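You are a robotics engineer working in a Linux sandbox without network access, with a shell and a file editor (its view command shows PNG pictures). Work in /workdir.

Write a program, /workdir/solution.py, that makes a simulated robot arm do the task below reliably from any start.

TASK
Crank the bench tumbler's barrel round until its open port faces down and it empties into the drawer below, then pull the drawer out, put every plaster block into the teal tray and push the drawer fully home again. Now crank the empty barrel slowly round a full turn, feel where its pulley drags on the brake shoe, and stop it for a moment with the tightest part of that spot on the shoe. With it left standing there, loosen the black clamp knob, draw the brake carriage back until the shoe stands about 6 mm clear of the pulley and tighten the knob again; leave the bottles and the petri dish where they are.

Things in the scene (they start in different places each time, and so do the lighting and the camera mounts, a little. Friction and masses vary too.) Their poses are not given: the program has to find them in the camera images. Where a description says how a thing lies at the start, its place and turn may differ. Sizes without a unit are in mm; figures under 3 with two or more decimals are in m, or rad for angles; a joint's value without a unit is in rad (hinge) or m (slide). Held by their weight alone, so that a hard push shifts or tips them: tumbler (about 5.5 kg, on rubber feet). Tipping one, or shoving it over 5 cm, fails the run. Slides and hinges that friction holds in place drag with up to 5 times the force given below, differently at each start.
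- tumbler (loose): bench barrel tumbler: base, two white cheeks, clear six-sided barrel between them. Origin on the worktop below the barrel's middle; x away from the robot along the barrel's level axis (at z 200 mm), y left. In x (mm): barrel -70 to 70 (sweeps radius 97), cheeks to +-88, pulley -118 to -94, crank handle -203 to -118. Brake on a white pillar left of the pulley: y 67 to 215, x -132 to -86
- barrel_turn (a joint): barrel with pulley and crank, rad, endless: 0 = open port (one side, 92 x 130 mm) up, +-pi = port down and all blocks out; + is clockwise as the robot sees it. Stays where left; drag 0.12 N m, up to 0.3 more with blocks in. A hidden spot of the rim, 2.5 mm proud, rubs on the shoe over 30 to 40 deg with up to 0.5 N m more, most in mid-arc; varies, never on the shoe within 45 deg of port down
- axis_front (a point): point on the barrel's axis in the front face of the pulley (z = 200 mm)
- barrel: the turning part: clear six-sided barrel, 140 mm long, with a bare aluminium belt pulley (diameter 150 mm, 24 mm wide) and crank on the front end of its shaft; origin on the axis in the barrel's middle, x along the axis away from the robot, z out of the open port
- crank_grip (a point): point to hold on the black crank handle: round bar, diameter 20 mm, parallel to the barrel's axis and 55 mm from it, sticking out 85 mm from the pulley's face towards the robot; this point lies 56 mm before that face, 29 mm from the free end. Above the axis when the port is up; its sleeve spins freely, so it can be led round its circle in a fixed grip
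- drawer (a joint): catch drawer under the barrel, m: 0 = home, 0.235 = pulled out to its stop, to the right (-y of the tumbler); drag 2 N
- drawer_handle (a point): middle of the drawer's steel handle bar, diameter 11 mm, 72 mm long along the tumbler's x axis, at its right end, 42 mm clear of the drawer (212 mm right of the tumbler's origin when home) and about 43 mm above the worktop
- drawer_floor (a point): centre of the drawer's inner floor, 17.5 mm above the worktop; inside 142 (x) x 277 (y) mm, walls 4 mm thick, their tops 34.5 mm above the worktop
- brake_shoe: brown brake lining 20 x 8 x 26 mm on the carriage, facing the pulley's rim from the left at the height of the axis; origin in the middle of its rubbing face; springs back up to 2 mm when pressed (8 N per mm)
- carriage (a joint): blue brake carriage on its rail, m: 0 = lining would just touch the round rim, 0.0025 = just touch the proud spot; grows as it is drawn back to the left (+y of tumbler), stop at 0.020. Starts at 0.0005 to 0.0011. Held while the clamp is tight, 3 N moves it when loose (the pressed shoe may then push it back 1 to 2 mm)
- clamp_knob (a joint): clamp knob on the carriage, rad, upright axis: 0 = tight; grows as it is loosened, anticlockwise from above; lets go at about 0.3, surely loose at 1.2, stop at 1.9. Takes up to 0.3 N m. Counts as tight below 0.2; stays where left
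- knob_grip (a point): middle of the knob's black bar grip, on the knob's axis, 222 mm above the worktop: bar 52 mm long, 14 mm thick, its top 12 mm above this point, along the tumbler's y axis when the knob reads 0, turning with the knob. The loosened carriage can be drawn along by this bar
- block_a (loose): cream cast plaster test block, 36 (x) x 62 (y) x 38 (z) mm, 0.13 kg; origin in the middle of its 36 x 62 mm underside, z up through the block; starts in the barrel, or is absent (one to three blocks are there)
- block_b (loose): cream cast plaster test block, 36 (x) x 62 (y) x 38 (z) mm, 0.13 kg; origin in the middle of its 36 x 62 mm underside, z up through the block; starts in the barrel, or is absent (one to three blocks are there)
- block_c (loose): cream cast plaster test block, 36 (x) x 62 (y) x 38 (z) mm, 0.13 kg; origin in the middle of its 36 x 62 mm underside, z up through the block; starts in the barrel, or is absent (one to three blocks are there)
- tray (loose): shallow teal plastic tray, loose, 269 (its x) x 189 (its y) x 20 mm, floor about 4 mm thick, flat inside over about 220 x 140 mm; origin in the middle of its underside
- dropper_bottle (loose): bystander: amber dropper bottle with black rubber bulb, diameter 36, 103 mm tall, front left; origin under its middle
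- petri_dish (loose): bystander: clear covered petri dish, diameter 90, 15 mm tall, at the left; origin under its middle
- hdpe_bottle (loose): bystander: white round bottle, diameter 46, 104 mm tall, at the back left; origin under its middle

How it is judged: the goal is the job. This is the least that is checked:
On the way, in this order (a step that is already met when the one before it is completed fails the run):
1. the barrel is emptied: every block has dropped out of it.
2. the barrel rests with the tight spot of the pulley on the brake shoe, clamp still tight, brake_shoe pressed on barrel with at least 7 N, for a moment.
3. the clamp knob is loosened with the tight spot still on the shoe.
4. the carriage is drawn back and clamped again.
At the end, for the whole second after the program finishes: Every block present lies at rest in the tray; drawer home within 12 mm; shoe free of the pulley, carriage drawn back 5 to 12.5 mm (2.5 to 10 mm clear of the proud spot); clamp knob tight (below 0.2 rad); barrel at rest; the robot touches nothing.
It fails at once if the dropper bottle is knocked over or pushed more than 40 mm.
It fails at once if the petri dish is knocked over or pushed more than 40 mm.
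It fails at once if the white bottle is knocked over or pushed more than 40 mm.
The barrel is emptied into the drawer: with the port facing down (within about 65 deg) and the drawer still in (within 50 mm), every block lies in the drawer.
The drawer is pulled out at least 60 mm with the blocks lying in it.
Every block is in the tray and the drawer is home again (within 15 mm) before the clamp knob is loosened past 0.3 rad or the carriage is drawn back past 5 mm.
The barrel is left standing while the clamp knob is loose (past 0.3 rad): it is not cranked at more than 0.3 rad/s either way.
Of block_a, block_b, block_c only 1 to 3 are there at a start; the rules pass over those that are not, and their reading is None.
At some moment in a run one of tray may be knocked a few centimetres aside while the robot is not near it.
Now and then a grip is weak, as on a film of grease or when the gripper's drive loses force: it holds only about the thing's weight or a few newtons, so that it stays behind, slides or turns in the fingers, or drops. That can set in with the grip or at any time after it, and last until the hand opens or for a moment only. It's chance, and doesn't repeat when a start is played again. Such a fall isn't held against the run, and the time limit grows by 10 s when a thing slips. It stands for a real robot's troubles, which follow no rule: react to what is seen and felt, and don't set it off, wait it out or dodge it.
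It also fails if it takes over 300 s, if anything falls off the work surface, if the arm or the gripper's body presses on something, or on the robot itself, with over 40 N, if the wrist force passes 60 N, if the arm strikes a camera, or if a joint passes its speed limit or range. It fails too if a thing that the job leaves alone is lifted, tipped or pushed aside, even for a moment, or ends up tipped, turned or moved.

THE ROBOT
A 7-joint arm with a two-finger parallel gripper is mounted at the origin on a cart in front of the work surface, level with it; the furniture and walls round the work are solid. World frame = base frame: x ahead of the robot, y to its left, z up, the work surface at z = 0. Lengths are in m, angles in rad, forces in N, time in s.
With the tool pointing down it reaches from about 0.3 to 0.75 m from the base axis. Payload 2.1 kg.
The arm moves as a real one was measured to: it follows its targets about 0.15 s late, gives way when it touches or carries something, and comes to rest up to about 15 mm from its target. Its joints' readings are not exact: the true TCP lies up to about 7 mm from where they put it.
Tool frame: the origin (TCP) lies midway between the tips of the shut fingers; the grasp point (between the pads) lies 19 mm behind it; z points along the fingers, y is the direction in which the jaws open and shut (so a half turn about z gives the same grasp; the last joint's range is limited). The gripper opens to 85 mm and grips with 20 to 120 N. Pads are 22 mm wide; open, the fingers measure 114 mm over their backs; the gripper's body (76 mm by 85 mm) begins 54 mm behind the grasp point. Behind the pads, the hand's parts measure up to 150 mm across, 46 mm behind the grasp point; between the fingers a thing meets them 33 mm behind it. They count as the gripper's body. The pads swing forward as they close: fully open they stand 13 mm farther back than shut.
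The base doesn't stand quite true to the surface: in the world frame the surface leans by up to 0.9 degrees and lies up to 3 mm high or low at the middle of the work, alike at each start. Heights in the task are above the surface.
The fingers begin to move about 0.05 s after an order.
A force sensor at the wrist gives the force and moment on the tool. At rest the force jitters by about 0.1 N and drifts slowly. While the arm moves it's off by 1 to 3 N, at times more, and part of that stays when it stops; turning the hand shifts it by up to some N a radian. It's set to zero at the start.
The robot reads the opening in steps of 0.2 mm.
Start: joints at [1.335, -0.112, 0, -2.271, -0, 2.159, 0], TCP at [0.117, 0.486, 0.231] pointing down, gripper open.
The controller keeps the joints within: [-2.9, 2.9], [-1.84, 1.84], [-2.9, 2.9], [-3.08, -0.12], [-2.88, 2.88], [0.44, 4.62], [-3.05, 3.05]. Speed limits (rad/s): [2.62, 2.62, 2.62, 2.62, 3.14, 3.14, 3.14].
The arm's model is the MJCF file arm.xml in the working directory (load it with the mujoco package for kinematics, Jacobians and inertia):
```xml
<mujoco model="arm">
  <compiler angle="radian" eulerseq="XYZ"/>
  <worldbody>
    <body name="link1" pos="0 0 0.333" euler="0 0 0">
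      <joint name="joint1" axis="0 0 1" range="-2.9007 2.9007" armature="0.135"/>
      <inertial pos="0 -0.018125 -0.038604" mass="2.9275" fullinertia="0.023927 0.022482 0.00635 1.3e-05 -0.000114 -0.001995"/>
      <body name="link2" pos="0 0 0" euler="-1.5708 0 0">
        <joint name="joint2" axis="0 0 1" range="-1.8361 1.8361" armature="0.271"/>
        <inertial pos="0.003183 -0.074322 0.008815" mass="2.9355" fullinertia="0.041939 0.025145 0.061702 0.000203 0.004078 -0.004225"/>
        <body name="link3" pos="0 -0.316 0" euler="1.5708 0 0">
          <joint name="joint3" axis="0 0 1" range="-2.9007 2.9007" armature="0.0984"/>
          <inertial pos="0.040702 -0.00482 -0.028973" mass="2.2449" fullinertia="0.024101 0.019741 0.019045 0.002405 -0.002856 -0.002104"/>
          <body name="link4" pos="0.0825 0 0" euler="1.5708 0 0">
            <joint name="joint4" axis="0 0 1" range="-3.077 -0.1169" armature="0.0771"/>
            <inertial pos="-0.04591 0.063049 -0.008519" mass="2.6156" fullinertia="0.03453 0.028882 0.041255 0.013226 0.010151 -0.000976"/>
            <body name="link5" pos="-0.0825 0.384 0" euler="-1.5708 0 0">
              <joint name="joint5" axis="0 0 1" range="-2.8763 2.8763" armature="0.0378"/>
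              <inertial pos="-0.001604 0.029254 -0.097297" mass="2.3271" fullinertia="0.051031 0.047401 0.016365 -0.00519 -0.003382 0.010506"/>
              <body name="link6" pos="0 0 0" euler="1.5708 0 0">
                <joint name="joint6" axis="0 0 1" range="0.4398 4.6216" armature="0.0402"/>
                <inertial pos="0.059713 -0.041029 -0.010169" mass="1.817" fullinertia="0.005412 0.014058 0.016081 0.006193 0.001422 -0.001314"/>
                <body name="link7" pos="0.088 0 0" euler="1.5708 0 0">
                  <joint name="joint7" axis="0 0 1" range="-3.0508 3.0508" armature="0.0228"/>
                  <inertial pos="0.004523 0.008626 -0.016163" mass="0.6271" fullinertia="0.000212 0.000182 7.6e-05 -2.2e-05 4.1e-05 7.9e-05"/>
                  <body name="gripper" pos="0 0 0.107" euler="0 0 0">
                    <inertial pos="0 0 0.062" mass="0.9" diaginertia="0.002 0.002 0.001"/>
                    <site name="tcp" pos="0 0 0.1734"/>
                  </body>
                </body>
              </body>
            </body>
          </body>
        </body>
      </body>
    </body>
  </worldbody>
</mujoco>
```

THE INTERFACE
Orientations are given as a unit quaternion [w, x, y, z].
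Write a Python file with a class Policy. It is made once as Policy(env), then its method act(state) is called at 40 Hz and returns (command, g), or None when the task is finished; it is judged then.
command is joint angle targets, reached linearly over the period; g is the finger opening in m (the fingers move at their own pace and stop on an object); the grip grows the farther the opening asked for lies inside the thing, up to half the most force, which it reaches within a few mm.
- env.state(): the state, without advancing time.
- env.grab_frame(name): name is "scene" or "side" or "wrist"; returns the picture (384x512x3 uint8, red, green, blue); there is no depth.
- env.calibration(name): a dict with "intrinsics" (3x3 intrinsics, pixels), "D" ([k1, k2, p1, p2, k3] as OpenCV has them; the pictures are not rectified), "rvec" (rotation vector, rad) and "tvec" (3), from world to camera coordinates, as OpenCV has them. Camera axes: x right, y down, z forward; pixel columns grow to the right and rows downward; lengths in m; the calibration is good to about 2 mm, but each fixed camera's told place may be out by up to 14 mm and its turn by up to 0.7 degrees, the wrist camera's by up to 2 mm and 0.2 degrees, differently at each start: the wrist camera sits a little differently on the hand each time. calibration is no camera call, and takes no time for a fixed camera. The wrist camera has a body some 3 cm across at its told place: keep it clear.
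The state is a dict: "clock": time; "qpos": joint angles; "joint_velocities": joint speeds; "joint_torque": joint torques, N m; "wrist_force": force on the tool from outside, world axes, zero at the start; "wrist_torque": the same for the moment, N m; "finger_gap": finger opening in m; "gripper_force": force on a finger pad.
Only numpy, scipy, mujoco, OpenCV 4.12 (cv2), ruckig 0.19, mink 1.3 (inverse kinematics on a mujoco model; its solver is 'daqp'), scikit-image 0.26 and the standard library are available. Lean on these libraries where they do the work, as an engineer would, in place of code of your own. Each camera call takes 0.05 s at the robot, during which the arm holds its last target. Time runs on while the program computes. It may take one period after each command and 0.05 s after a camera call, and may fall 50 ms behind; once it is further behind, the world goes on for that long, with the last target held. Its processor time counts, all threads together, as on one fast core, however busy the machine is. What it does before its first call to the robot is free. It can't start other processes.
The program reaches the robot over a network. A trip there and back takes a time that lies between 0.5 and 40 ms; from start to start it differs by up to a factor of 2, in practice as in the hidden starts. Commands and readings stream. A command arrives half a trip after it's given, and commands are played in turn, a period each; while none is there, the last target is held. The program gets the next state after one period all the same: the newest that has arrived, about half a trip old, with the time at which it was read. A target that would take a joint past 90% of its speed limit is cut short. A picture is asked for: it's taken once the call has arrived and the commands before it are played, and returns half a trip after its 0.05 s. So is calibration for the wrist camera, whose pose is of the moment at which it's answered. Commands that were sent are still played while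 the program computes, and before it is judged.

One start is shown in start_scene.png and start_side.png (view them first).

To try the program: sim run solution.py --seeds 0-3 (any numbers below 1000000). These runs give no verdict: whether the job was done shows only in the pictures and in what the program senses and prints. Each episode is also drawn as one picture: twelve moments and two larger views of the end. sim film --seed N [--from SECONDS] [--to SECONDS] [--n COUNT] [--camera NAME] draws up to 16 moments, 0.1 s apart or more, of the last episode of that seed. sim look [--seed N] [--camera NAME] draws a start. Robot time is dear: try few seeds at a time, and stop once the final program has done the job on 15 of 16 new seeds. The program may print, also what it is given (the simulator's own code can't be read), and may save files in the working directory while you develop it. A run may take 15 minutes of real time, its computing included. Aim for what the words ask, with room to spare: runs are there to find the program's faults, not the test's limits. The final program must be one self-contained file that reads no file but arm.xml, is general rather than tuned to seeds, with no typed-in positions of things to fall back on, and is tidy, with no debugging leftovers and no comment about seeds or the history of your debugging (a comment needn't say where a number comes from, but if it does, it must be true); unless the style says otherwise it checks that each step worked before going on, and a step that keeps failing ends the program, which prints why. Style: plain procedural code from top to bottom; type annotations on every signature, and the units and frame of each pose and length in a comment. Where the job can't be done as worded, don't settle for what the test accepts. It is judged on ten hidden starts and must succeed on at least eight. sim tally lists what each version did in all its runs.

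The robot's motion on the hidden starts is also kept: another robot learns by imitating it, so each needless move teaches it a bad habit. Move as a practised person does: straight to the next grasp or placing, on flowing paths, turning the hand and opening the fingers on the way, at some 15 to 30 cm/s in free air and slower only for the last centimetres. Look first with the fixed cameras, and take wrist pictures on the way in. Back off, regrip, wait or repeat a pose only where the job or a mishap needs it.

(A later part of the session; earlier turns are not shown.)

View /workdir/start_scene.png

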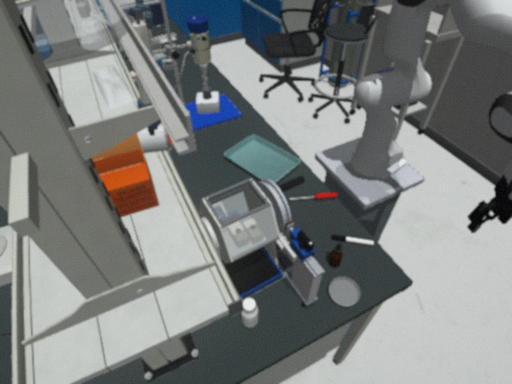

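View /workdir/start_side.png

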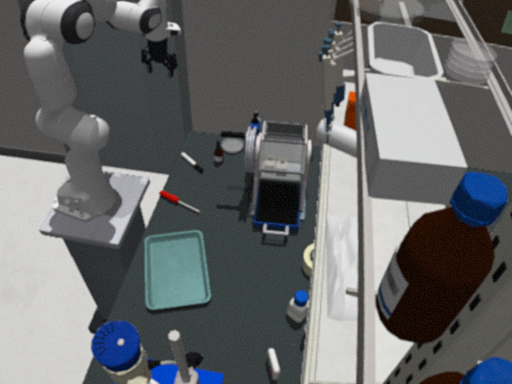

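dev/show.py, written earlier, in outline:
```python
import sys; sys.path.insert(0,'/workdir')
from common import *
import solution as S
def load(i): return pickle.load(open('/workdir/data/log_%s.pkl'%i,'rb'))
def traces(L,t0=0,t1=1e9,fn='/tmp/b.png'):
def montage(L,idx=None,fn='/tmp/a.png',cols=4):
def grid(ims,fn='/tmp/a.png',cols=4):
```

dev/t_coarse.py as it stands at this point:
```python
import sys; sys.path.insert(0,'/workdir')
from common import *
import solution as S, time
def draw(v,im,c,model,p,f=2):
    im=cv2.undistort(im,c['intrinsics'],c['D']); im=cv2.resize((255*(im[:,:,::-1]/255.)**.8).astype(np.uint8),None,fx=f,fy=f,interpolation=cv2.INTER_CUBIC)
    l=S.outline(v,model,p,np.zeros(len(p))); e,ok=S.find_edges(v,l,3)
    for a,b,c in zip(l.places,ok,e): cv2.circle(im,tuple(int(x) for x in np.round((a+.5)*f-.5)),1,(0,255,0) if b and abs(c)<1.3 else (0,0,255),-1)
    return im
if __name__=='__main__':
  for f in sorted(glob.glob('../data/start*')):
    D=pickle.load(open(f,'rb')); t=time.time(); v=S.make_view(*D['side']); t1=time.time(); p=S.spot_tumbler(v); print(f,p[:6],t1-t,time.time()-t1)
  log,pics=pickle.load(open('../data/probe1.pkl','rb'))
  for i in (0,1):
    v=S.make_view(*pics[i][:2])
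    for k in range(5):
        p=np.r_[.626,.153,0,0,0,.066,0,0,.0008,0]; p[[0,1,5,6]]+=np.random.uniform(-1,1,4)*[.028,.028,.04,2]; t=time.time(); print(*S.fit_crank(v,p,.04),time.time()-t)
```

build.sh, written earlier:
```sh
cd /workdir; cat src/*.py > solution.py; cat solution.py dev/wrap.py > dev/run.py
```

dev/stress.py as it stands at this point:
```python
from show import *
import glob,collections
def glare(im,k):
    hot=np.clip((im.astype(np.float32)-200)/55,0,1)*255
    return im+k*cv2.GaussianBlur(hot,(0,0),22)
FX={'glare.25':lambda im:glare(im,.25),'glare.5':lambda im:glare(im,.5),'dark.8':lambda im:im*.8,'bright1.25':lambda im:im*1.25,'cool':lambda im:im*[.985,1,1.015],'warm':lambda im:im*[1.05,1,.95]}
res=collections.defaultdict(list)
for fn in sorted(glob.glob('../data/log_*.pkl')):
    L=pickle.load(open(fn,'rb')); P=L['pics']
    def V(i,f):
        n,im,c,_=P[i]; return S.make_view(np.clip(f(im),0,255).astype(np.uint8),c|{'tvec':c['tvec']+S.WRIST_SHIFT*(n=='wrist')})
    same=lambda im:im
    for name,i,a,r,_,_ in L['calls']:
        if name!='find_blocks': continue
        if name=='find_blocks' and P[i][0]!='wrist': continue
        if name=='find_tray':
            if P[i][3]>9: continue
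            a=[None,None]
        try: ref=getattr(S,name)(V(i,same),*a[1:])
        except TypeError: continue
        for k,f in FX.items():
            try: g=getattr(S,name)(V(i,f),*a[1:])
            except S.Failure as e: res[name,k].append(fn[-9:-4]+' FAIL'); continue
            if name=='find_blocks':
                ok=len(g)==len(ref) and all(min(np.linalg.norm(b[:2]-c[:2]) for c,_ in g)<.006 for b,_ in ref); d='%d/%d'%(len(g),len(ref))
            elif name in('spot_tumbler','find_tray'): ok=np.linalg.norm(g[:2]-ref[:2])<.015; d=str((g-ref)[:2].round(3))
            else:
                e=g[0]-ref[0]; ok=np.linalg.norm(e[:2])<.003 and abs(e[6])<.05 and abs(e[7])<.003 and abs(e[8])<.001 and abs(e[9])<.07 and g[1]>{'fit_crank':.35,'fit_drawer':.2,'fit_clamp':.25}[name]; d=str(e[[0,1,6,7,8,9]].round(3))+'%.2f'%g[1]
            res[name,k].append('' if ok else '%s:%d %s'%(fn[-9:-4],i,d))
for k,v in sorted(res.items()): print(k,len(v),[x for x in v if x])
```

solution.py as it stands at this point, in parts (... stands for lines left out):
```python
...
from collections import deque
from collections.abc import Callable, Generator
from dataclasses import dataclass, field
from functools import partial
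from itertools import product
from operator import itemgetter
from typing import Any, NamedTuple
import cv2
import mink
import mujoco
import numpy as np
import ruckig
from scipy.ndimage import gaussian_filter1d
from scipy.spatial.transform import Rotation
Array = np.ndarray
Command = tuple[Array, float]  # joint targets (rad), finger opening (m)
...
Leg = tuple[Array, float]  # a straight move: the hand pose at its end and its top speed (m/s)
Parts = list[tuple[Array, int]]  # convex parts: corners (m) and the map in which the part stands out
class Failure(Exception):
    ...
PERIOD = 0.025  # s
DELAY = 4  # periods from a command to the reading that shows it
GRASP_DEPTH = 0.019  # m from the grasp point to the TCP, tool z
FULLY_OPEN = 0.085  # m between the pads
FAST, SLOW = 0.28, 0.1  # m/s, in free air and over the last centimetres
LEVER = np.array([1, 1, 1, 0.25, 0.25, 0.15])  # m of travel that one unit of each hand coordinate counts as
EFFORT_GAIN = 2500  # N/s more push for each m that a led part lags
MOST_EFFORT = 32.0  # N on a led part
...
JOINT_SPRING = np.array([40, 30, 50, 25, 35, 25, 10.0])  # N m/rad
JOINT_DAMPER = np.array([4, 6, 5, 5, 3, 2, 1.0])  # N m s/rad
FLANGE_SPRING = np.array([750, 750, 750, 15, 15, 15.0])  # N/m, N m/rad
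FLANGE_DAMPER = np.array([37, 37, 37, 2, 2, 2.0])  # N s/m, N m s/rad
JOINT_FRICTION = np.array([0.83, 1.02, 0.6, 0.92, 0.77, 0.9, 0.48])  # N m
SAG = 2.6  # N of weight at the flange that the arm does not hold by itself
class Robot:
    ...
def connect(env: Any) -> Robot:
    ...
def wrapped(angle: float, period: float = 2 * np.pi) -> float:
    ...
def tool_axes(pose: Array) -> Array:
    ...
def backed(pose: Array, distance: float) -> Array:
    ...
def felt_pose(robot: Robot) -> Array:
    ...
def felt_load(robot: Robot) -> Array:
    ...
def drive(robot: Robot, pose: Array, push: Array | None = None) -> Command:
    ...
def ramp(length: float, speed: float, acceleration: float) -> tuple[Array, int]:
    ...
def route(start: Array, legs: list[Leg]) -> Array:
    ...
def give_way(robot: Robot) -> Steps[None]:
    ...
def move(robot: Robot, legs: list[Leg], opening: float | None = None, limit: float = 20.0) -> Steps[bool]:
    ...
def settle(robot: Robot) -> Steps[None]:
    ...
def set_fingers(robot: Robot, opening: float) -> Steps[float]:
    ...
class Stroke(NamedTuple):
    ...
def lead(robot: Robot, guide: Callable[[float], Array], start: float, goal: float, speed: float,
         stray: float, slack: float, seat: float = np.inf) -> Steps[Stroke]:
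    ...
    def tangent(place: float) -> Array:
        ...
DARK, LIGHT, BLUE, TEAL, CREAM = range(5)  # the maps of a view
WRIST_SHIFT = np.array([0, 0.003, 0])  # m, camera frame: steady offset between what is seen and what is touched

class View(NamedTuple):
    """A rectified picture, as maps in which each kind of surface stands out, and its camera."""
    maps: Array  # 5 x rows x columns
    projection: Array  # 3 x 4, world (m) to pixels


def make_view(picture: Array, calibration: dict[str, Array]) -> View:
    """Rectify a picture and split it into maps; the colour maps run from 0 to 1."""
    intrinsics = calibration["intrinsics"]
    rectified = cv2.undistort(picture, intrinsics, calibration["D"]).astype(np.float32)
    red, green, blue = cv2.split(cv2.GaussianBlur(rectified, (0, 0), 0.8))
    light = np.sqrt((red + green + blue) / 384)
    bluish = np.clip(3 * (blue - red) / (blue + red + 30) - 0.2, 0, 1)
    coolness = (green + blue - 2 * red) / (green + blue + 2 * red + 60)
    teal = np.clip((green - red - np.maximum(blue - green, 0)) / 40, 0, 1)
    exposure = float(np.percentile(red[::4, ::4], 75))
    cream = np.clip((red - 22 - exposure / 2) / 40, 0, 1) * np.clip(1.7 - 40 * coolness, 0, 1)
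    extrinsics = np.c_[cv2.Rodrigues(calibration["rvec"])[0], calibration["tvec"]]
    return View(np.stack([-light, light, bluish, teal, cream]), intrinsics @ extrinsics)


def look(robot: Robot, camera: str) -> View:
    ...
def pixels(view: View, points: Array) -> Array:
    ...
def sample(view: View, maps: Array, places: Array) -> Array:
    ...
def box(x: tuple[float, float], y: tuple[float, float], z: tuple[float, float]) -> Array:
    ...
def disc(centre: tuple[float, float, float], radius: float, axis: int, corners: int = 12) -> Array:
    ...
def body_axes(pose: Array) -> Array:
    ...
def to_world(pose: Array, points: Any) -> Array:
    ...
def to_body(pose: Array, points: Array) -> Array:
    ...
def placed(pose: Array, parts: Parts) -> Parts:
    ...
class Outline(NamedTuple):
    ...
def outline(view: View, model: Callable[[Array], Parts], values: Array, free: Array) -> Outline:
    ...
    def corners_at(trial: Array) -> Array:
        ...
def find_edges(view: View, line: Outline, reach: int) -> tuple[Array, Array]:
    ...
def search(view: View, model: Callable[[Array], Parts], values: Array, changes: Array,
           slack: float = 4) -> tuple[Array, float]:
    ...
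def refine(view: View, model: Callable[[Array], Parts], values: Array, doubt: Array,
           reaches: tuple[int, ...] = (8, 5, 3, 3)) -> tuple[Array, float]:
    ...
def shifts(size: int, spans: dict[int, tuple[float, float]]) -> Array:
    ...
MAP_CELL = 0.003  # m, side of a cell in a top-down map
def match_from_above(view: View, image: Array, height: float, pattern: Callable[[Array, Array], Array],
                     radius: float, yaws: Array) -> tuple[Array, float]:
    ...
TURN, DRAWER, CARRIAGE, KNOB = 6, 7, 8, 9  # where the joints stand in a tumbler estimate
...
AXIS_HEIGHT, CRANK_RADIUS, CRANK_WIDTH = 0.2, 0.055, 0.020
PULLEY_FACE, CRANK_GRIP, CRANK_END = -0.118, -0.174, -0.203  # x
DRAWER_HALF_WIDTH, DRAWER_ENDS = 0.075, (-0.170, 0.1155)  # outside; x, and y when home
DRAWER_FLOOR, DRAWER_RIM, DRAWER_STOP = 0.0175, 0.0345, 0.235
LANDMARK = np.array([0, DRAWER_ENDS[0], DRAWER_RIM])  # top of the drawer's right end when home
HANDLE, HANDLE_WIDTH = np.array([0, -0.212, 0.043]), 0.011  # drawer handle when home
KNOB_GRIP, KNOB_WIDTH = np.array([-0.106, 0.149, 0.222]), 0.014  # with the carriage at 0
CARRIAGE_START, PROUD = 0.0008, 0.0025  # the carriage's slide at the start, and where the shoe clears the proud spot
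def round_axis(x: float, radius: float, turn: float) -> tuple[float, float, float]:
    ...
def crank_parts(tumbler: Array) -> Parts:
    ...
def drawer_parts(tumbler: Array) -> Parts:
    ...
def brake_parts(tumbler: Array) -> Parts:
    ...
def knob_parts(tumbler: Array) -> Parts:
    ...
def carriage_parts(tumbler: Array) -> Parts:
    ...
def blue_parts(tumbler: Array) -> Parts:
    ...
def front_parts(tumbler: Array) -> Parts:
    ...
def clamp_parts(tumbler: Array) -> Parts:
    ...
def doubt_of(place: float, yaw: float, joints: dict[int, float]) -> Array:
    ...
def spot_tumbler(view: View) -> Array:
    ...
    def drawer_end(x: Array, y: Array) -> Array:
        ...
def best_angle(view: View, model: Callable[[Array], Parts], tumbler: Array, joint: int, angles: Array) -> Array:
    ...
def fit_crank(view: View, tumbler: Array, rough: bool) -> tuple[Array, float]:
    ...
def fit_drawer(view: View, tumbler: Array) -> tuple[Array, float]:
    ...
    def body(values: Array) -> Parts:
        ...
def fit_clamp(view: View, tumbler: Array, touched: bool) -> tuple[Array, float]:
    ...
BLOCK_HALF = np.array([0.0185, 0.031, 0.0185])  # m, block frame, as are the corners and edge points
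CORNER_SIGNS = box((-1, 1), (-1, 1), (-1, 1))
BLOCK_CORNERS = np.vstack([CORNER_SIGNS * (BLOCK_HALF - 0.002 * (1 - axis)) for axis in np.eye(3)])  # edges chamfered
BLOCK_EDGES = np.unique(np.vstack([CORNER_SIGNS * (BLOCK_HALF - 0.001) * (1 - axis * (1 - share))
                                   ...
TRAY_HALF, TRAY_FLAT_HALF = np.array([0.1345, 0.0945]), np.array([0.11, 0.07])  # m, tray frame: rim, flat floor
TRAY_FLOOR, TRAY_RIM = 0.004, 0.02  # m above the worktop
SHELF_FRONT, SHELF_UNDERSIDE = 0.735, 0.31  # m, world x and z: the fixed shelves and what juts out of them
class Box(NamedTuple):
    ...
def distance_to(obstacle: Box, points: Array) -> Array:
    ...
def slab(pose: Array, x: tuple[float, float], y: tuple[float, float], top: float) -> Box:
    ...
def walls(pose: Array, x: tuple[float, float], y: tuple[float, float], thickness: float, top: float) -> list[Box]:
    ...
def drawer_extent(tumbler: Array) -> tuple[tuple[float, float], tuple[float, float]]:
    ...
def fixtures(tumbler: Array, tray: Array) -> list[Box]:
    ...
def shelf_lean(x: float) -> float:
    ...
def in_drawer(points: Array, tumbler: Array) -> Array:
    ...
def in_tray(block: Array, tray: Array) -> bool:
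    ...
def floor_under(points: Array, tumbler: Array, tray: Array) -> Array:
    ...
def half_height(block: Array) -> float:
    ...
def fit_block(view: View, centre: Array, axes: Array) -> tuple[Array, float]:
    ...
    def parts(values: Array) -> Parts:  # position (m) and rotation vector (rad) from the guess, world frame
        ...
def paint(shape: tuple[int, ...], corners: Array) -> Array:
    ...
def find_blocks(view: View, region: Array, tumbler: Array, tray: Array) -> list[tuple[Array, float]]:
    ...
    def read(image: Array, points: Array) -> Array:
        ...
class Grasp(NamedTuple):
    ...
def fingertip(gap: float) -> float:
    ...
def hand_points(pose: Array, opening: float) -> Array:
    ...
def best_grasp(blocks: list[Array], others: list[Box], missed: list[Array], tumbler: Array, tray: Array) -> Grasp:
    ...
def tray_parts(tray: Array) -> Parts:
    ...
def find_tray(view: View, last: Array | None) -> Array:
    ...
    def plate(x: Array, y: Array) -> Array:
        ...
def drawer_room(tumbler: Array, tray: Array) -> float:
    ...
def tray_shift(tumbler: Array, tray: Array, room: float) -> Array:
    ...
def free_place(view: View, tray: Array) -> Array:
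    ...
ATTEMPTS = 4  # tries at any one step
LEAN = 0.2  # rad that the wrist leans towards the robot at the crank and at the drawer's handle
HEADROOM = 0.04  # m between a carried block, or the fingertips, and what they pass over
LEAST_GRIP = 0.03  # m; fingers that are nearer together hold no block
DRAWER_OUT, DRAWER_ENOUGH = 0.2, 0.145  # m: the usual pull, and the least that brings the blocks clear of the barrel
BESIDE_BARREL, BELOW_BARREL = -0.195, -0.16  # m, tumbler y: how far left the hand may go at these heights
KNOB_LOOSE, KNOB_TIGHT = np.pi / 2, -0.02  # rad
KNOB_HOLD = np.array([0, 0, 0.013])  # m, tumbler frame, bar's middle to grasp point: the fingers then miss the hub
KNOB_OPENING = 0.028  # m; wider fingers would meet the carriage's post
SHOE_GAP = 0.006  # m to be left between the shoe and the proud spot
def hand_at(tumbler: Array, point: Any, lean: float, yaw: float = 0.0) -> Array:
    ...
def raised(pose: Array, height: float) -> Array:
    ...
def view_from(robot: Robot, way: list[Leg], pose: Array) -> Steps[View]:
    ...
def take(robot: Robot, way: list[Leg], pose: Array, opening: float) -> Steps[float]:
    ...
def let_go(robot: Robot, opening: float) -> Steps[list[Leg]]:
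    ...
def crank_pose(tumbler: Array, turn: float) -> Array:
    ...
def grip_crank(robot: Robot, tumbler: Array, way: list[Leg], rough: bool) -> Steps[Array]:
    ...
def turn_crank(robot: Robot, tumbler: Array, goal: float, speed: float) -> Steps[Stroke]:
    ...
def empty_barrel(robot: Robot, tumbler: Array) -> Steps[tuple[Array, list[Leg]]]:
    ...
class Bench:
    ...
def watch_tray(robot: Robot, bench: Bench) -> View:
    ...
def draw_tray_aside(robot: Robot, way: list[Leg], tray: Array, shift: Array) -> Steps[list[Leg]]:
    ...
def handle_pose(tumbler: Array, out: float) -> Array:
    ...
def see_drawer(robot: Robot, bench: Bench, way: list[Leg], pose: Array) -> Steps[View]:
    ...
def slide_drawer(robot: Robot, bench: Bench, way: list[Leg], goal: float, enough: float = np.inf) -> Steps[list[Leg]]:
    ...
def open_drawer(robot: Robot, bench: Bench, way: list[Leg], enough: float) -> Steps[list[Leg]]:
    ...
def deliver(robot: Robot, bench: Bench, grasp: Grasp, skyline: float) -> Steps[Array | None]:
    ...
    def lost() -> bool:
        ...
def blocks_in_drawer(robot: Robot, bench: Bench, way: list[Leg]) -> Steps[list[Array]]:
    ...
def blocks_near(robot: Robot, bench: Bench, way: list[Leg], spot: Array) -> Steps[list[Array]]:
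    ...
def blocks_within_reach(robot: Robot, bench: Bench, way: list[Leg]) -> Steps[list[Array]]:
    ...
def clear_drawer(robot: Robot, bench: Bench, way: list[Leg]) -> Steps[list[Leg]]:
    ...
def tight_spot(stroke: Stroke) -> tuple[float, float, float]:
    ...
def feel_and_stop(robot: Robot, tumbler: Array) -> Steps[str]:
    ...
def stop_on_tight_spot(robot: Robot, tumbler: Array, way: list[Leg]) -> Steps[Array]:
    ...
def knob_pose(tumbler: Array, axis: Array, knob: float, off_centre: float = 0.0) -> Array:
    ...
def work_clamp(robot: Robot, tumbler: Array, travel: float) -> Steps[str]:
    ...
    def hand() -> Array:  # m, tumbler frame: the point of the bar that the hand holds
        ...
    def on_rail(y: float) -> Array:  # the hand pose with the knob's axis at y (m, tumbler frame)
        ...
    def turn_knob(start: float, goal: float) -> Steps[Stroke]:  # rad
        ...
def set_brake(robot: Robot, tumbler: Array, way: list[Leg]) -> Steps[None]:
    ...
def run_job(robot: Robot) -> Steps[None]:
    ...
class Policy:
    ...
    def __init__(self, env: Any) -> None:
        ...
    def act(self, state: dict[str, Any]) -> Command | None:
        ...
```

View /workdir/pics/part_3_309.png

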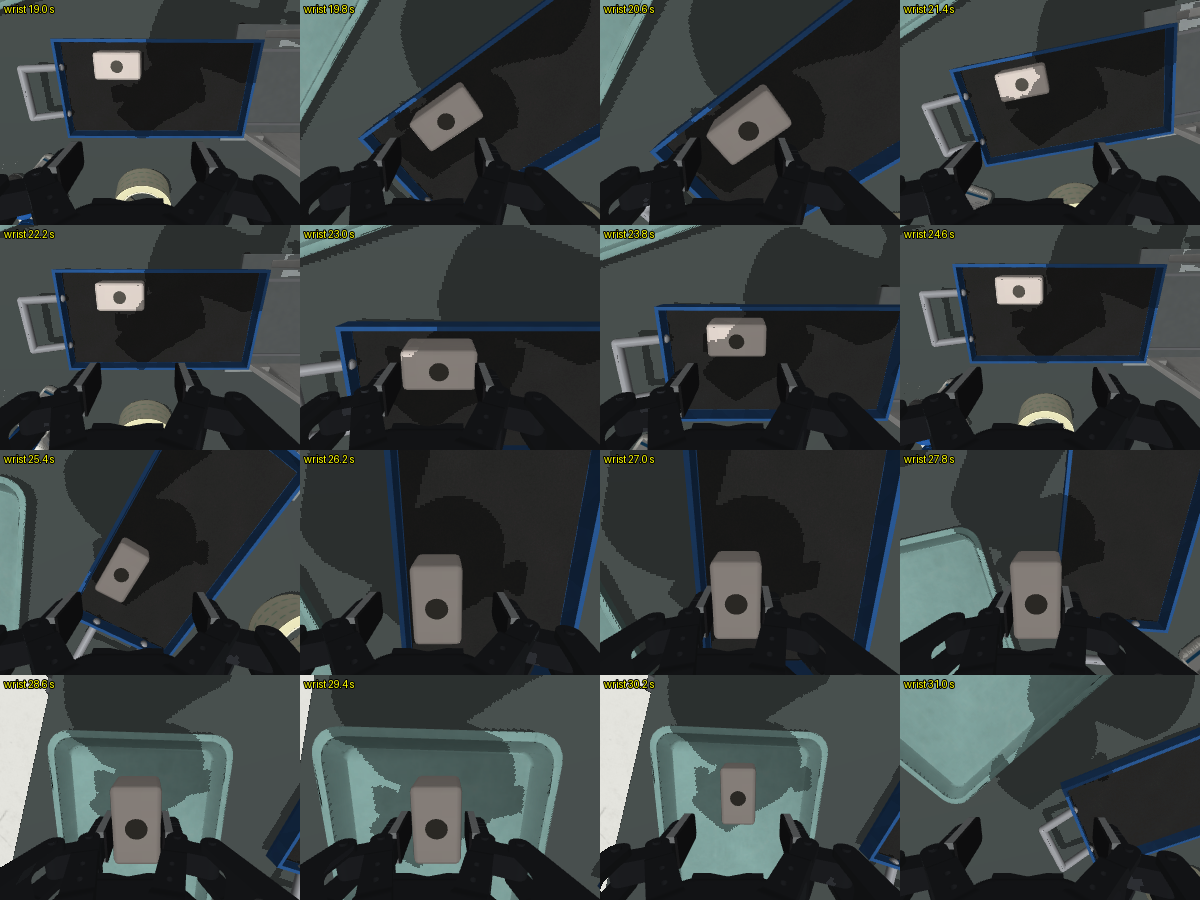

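```bash
cd /workdir && sim run dev/run.py --seeds 309 | tee /tmp/o.txt; cd dev; I=$(grep -o 'log [0-9]*' /tmp/o.txt | cut -c5-); python show.py $I | grep -i "block\|grasp"; python - <<E
from show import *
from t_coarse import draw
L=load('$I'); ims=[]
for c in [c for c in L['calls'] if c[0]=='find_blocks'][:2]:
    _,im,cal,_=L['pics'][c[1]]; cal=cal|{'tvec':cal['tvec']+S.WRIST_SHIFT}; v=S.make_view(im,cal)
    ims.append(draw(v,im,cal,lambda x:[(S.to_world(b,S.BLOCK_CORNERS),S.CREAM) for b,_ in c[3]],c[2][2]))
    ims.append(cv2.resize(cv2.cvtColor((255*v.maps[S.CREAM]).astype(np.uint8),cv2.COLOR_GRAY2BGR),ims[-1].shape[1::-1]))
grid(ims,'/tmp/c.png',2)
E
```

View /tmp/c.png

```text
seed 309: ran (60.82 s, 0.34 s of it while the program computed)
  peaks (forces smoothed over 0.04 s; joint_speed as a share of its limit): {'wrist_N': 19.78, 'joint_speed': 0.56}
  printed:
    log 70482
    [59.2] Done: the shoe stands 5.9 mm clear and the knob reads -0.01 rad.
seed 309 drawn, picture: /workdir/pics/film_52_309.png
1 run
 18.6 blocks pic 5 [([0.542, -0.166, 0.036, 0.0, 0.0, 0.009], 0.21)] 0.07s
 18.6 grasp [ 0.542  -0.1659  0.0387  0.     -0.      0.0091] 0.062 0.084 0.02s
```

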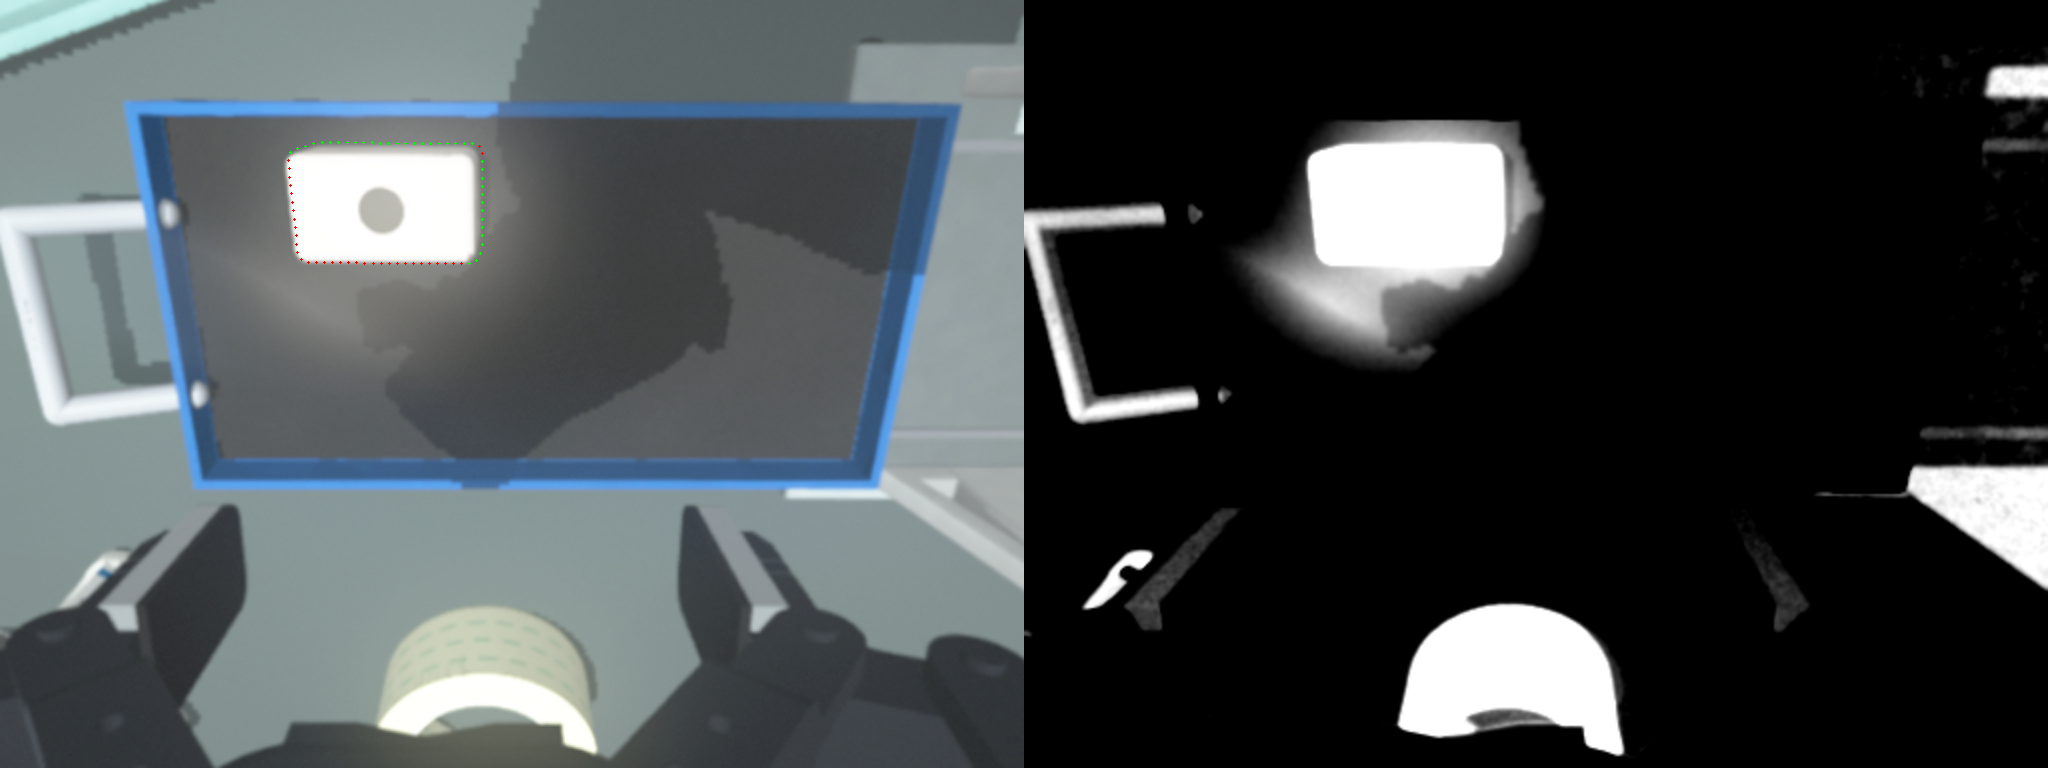

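```bash
cd /workdir && cp solution.py /tmp/prev.py && python - <<'E'
s=open('src/30_vision.py').read()
a=s.index("    coolness = (green"); b=s.index("    extrinsics =")
s=s[:a]+"    teal = np.clip((green - red - np.maximum(blue - green, 0)) / 40, 0, 1)\n"+s[b:]
s=s.replace("teal, cream]), intrinsics","teal, cream_map(red, green, blue)]), intrinsics")
s=s.replace("def make_view(",'''def cream_map(red: Array, green: Array, blue: Array) -> Array:
    """1 where a picture is bright and not bluish or teal, else 0; glare, which fades out without an edge, is 0."""
    neutral = (green + blue - 2 * red) / (green + blue + 2 * red + 60) < 0.03
    brightness = red - 42 - np.percentile(red[::4, ::4], 75) / 2  # grey levels above the dimmest plaster
    _, patches = cv2.connectedComponents((neutral & (np.hypot(*np.gradient(red)) < 3)).astype(np.uint8), connectivity=4)
    fades = np.bincount(patches[brightness < -10], minlength=patches.max() + 1) > 0.1 * np.bincount(patches.ravel())
    return (neutral & (brightness > 0) & ~(fades[patches] & (patches > 0))).astype(np.float32)


def make_view(''')
open('src/30_vision.py','w').write(s)
E
sh dev/build.sh; cd dev; cat > cmp.py <<'E'
from show import *
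import glob,importlib.util,time
sp=importlib.util.spec_from_file_location('prev','/tmp/prev.py'); O=importlib.util.module_from_spec(sp); sys.modules['prev']=O; sp.loader.exec_module(O)
ims=[]
for fn in sorted(glob.glob('../data/log_*.pkl')):
    L=pickle.load(open(fn,'rb')); P=L['pics']
    for name,i,a,r,_,_ in L['calls']:
        if name!='find_blocks': continue
        k=i if P[i][0]=='wrist' else i-1; n,im,c,_=P[k]; c=c|{'tvec':c['tvec']+S.WRIST_SHIFT}
        t=time.process_time(); v=S.make_view(im,c); t=time.process_time()-t
        o,g=(M.find_blocks(M.make_view(im,c),*a[1:]) for M in (O,S))
        print(fn[-9:-4],k,len(o),len(g),[float(round(1e3*min(np.linalg.norm(b[:3]-x[:3]) for x,_ in g),1)) for b,_ in o],[round(s,2) for _,s in o],[round(s,2) for _,s in g],'%.3f'%t)
        u=cv2.undistort(im,c['intrinsics'],c['D'])[:,:,::-1].copy(); m=cv2.morphologyEx(v.maps[S.CREAM].astype(np.uint8),cv2.MORPH_OPEN,np.ones((5,5),np.uint8))
        u[m>0]=u[m>0]*[.6,.6,1]
        for b,_ in g: cv2.polylines(u,[cv2.convexHull(S.pixels(v,S.to_world(b,S.BLOCK_CORNERS)).round().astype(np.int32))],True,(0,255,0),1)
        cx,cy=np.clip(S.pixels(v,np.mean([b[:3] for b,_ in g],axis=0)).astype(int),[150,120],[362,264])
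        ims.append(cv2.putText(u[cy-120:cy+120,cx-150:cx+150].copy(),fn[-9:-4]+':%d'%k,(5,15),0,.5,(0,255,255)))
grid(ims,'/tmp/c.png',6)
E
python cmp.py; python stress.py
```

View /tmp/c.png

```text
08005 4 3 3 [0.0, 0.0, 0.0] [0.66, 0.59, 0.68] [0.66, 0.59, 0.68] 0.032
08005 10 1 1 [0.0] [0.65] [0.65] 0.024
08338 4 2 2 [0.0, 0.0] [0.68, 0.65] [0.68, 0.65] 0.026
18807 5 3 3 [0.0, 0.0, 0.0] [0.66, 0.55, 0.28] [0.66, 0.55, 0.28] 0.020
18807 7 3 3 [0.0, 0.0, 0.0] [0.68, 0.31, 0.29] [0.68, 0.31, 0.29] 0.022
18807 10 2 2 [0.0, 0.0] [0.65, 0.61] [0.65, 0.62] 0.022
18807 12 1 1 [0.0] [0.62] [0.62] 0.022
19223 4 3 3 [0.0, 0.0, 0.0] [0.67, 0.59, 0.4] [0.67, 0.59, 0.4] 0.019
19223 6 1 1 [0.0] [0.8] [0.8] 0.023
19223 10 1 1 [0.1] [0.83] [0.96] 0.021
19223 13 2 2 [0.0, 0.0] [0.54, 0.81] [0.54, 0.81] 0.021
19223 15 1 1 [0.0] [0.61] [0.61] 0.022
24650 4 2 2 [0.0, 0.0] [0.7, 0.48] [0.7, 0.48] 0.021
25192 4 1 1 [0.0] [0.79] [0.79] 0.022
28316 5 3 3 [0.0, 0.0, 0.0] [0.58, 0.69, 0.31] [0.58, 0.69, 0.31] 0.021
28316 9 1 1 [0.0] [0.64] [0.64] 0.022
45353 4 1 1 [0.0] [0.65] [0.65] 0.021
46167 7 1 1 [0.0] [0.88] [0.88] 0.022
54653 4 2 2 [0.0, 0.0] [0.8, 0.87] [0.8, 0.87] 0.022
54653 6 1 1 [0.0] [0.72] [0.72] 0.022
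57144 5 2 2 [0.0, 0.0] [0.64, 0.97] [0.64, 0.97] 0.021
57144 8 2 2 [0.0, 0.0] [0.82, 0.96] [0.82, 0.96] 0.026
57144 10 1 1 [0.1] [0.82] [0.76] 0.022
57144 15 1 1 [0.0] [0.79] [0.79] 0.023
57144 17 1 1 [0.0] [0.99] [0.99] 0.021
67887 5 2 2 [0.0, 0.1] [0.63, 0.45] [0.63, 0.47] 0.021
70482 5 1 1 [5.9] [0.21] [0.93] 0.019
71101 4 1 1 [0.0] [0.86] [0.86] 0.019
78363 5 3 3 [0.0, 0.0, 0.0] [0.61, 0.55, 0.65] [0.61, 0.55, 0.65] 0.019
78363 8 2 2 [0.0, 0.0] [0.56, 0.84] [0.56, 0.84] 0.019
79537 5 1 1 [1.6] [0.42] [0.75] 0.023
98942 5 3 3 [0.0, 0.0, 0.0] [0.52, 0.5, 0.66] [0.49, 0.5, 0.66] 0.019
98942 9 2 2 [0.0, 0.0] [0.58, 0.86] [0.58, 0.86] 0.021
('find_blocks', 'bright1.25') 27 ['70482:5 1/1']
('find_blocks', 'cool') 27 []
('find_blocks', 'dark.8') 27 []
('find_blocks', 'glare.25') 27 ['24650:4 1/2', '70482:5 1/1']
('find_blocks', 'glare.5') 27 ['08338:4 1/2', '70482:5 1/1']
('find_blocks', 'warm') 27 ['67887:5 2/2']
```

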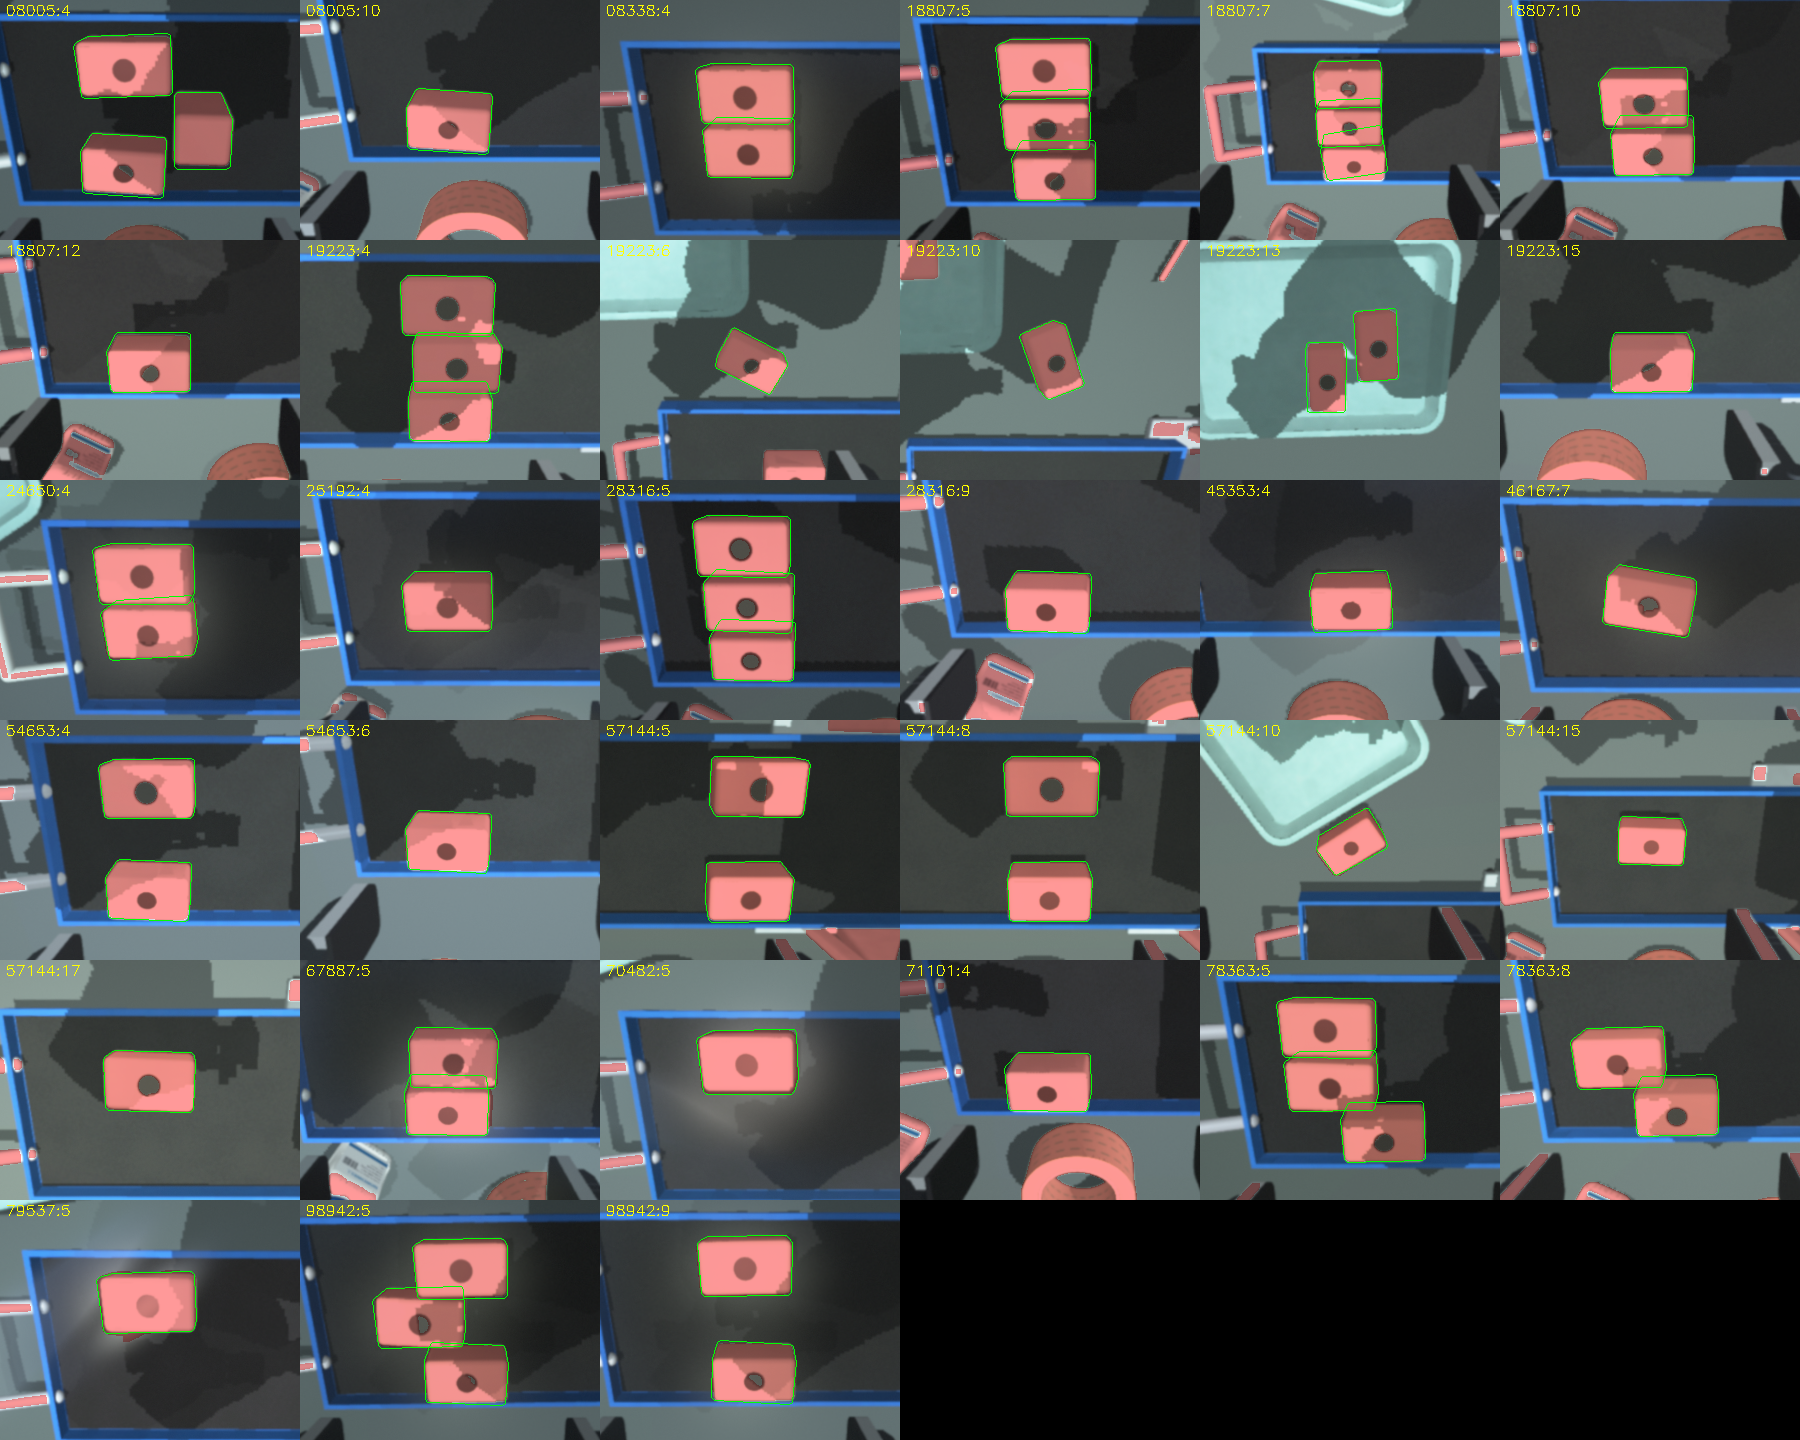

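```bash
cd /workdir/dev && python - <<'E'
from show import *
def glare(im,k):
    hot=np.clip((im.astype(np.float32)-200)/55,0,1)*255
    return np.clip(im+k*cv2.GaussianBlur(hot,(0,0),22),0,255).astype(np.uint8)
ims=[]
for id_,k,g in (('24650',4,.25),('08338',4,.5),('70482',5,.25),('67887',5,.5)):
    L=load(id_); a=[c for c in L['calls'] if c[0]=='find_blocks' and c[1]==k][0][2]
    n,im,c,_=L['pics'][k]; im=glare(im,g); c=c|{'tvec':c['tvec']+S.WRIST_SHIFT}; v=S.make_view(im,c); r=S.find_blocks(v,*a[1:])
    u=cv2.undistort(im,c['intrinsics'],c['D'])[:,:,::-1].copy(); ims.append(u.copy()); m=v.maps[S.CREAM]; u[m>0]=u[m>0]*[.6,.6,1]
    for b,_ in r: cv2.polylines(u,[cv2.convexHull(S.pixels(v,S.to_world(b,S.BLOCK_CORNERS)).round().astype(np.int32))],True,(0,255,0),1)
    ims.append(u)
grid(ims,'/tmp/c.png',4)
E
```

View /tmp/c.png

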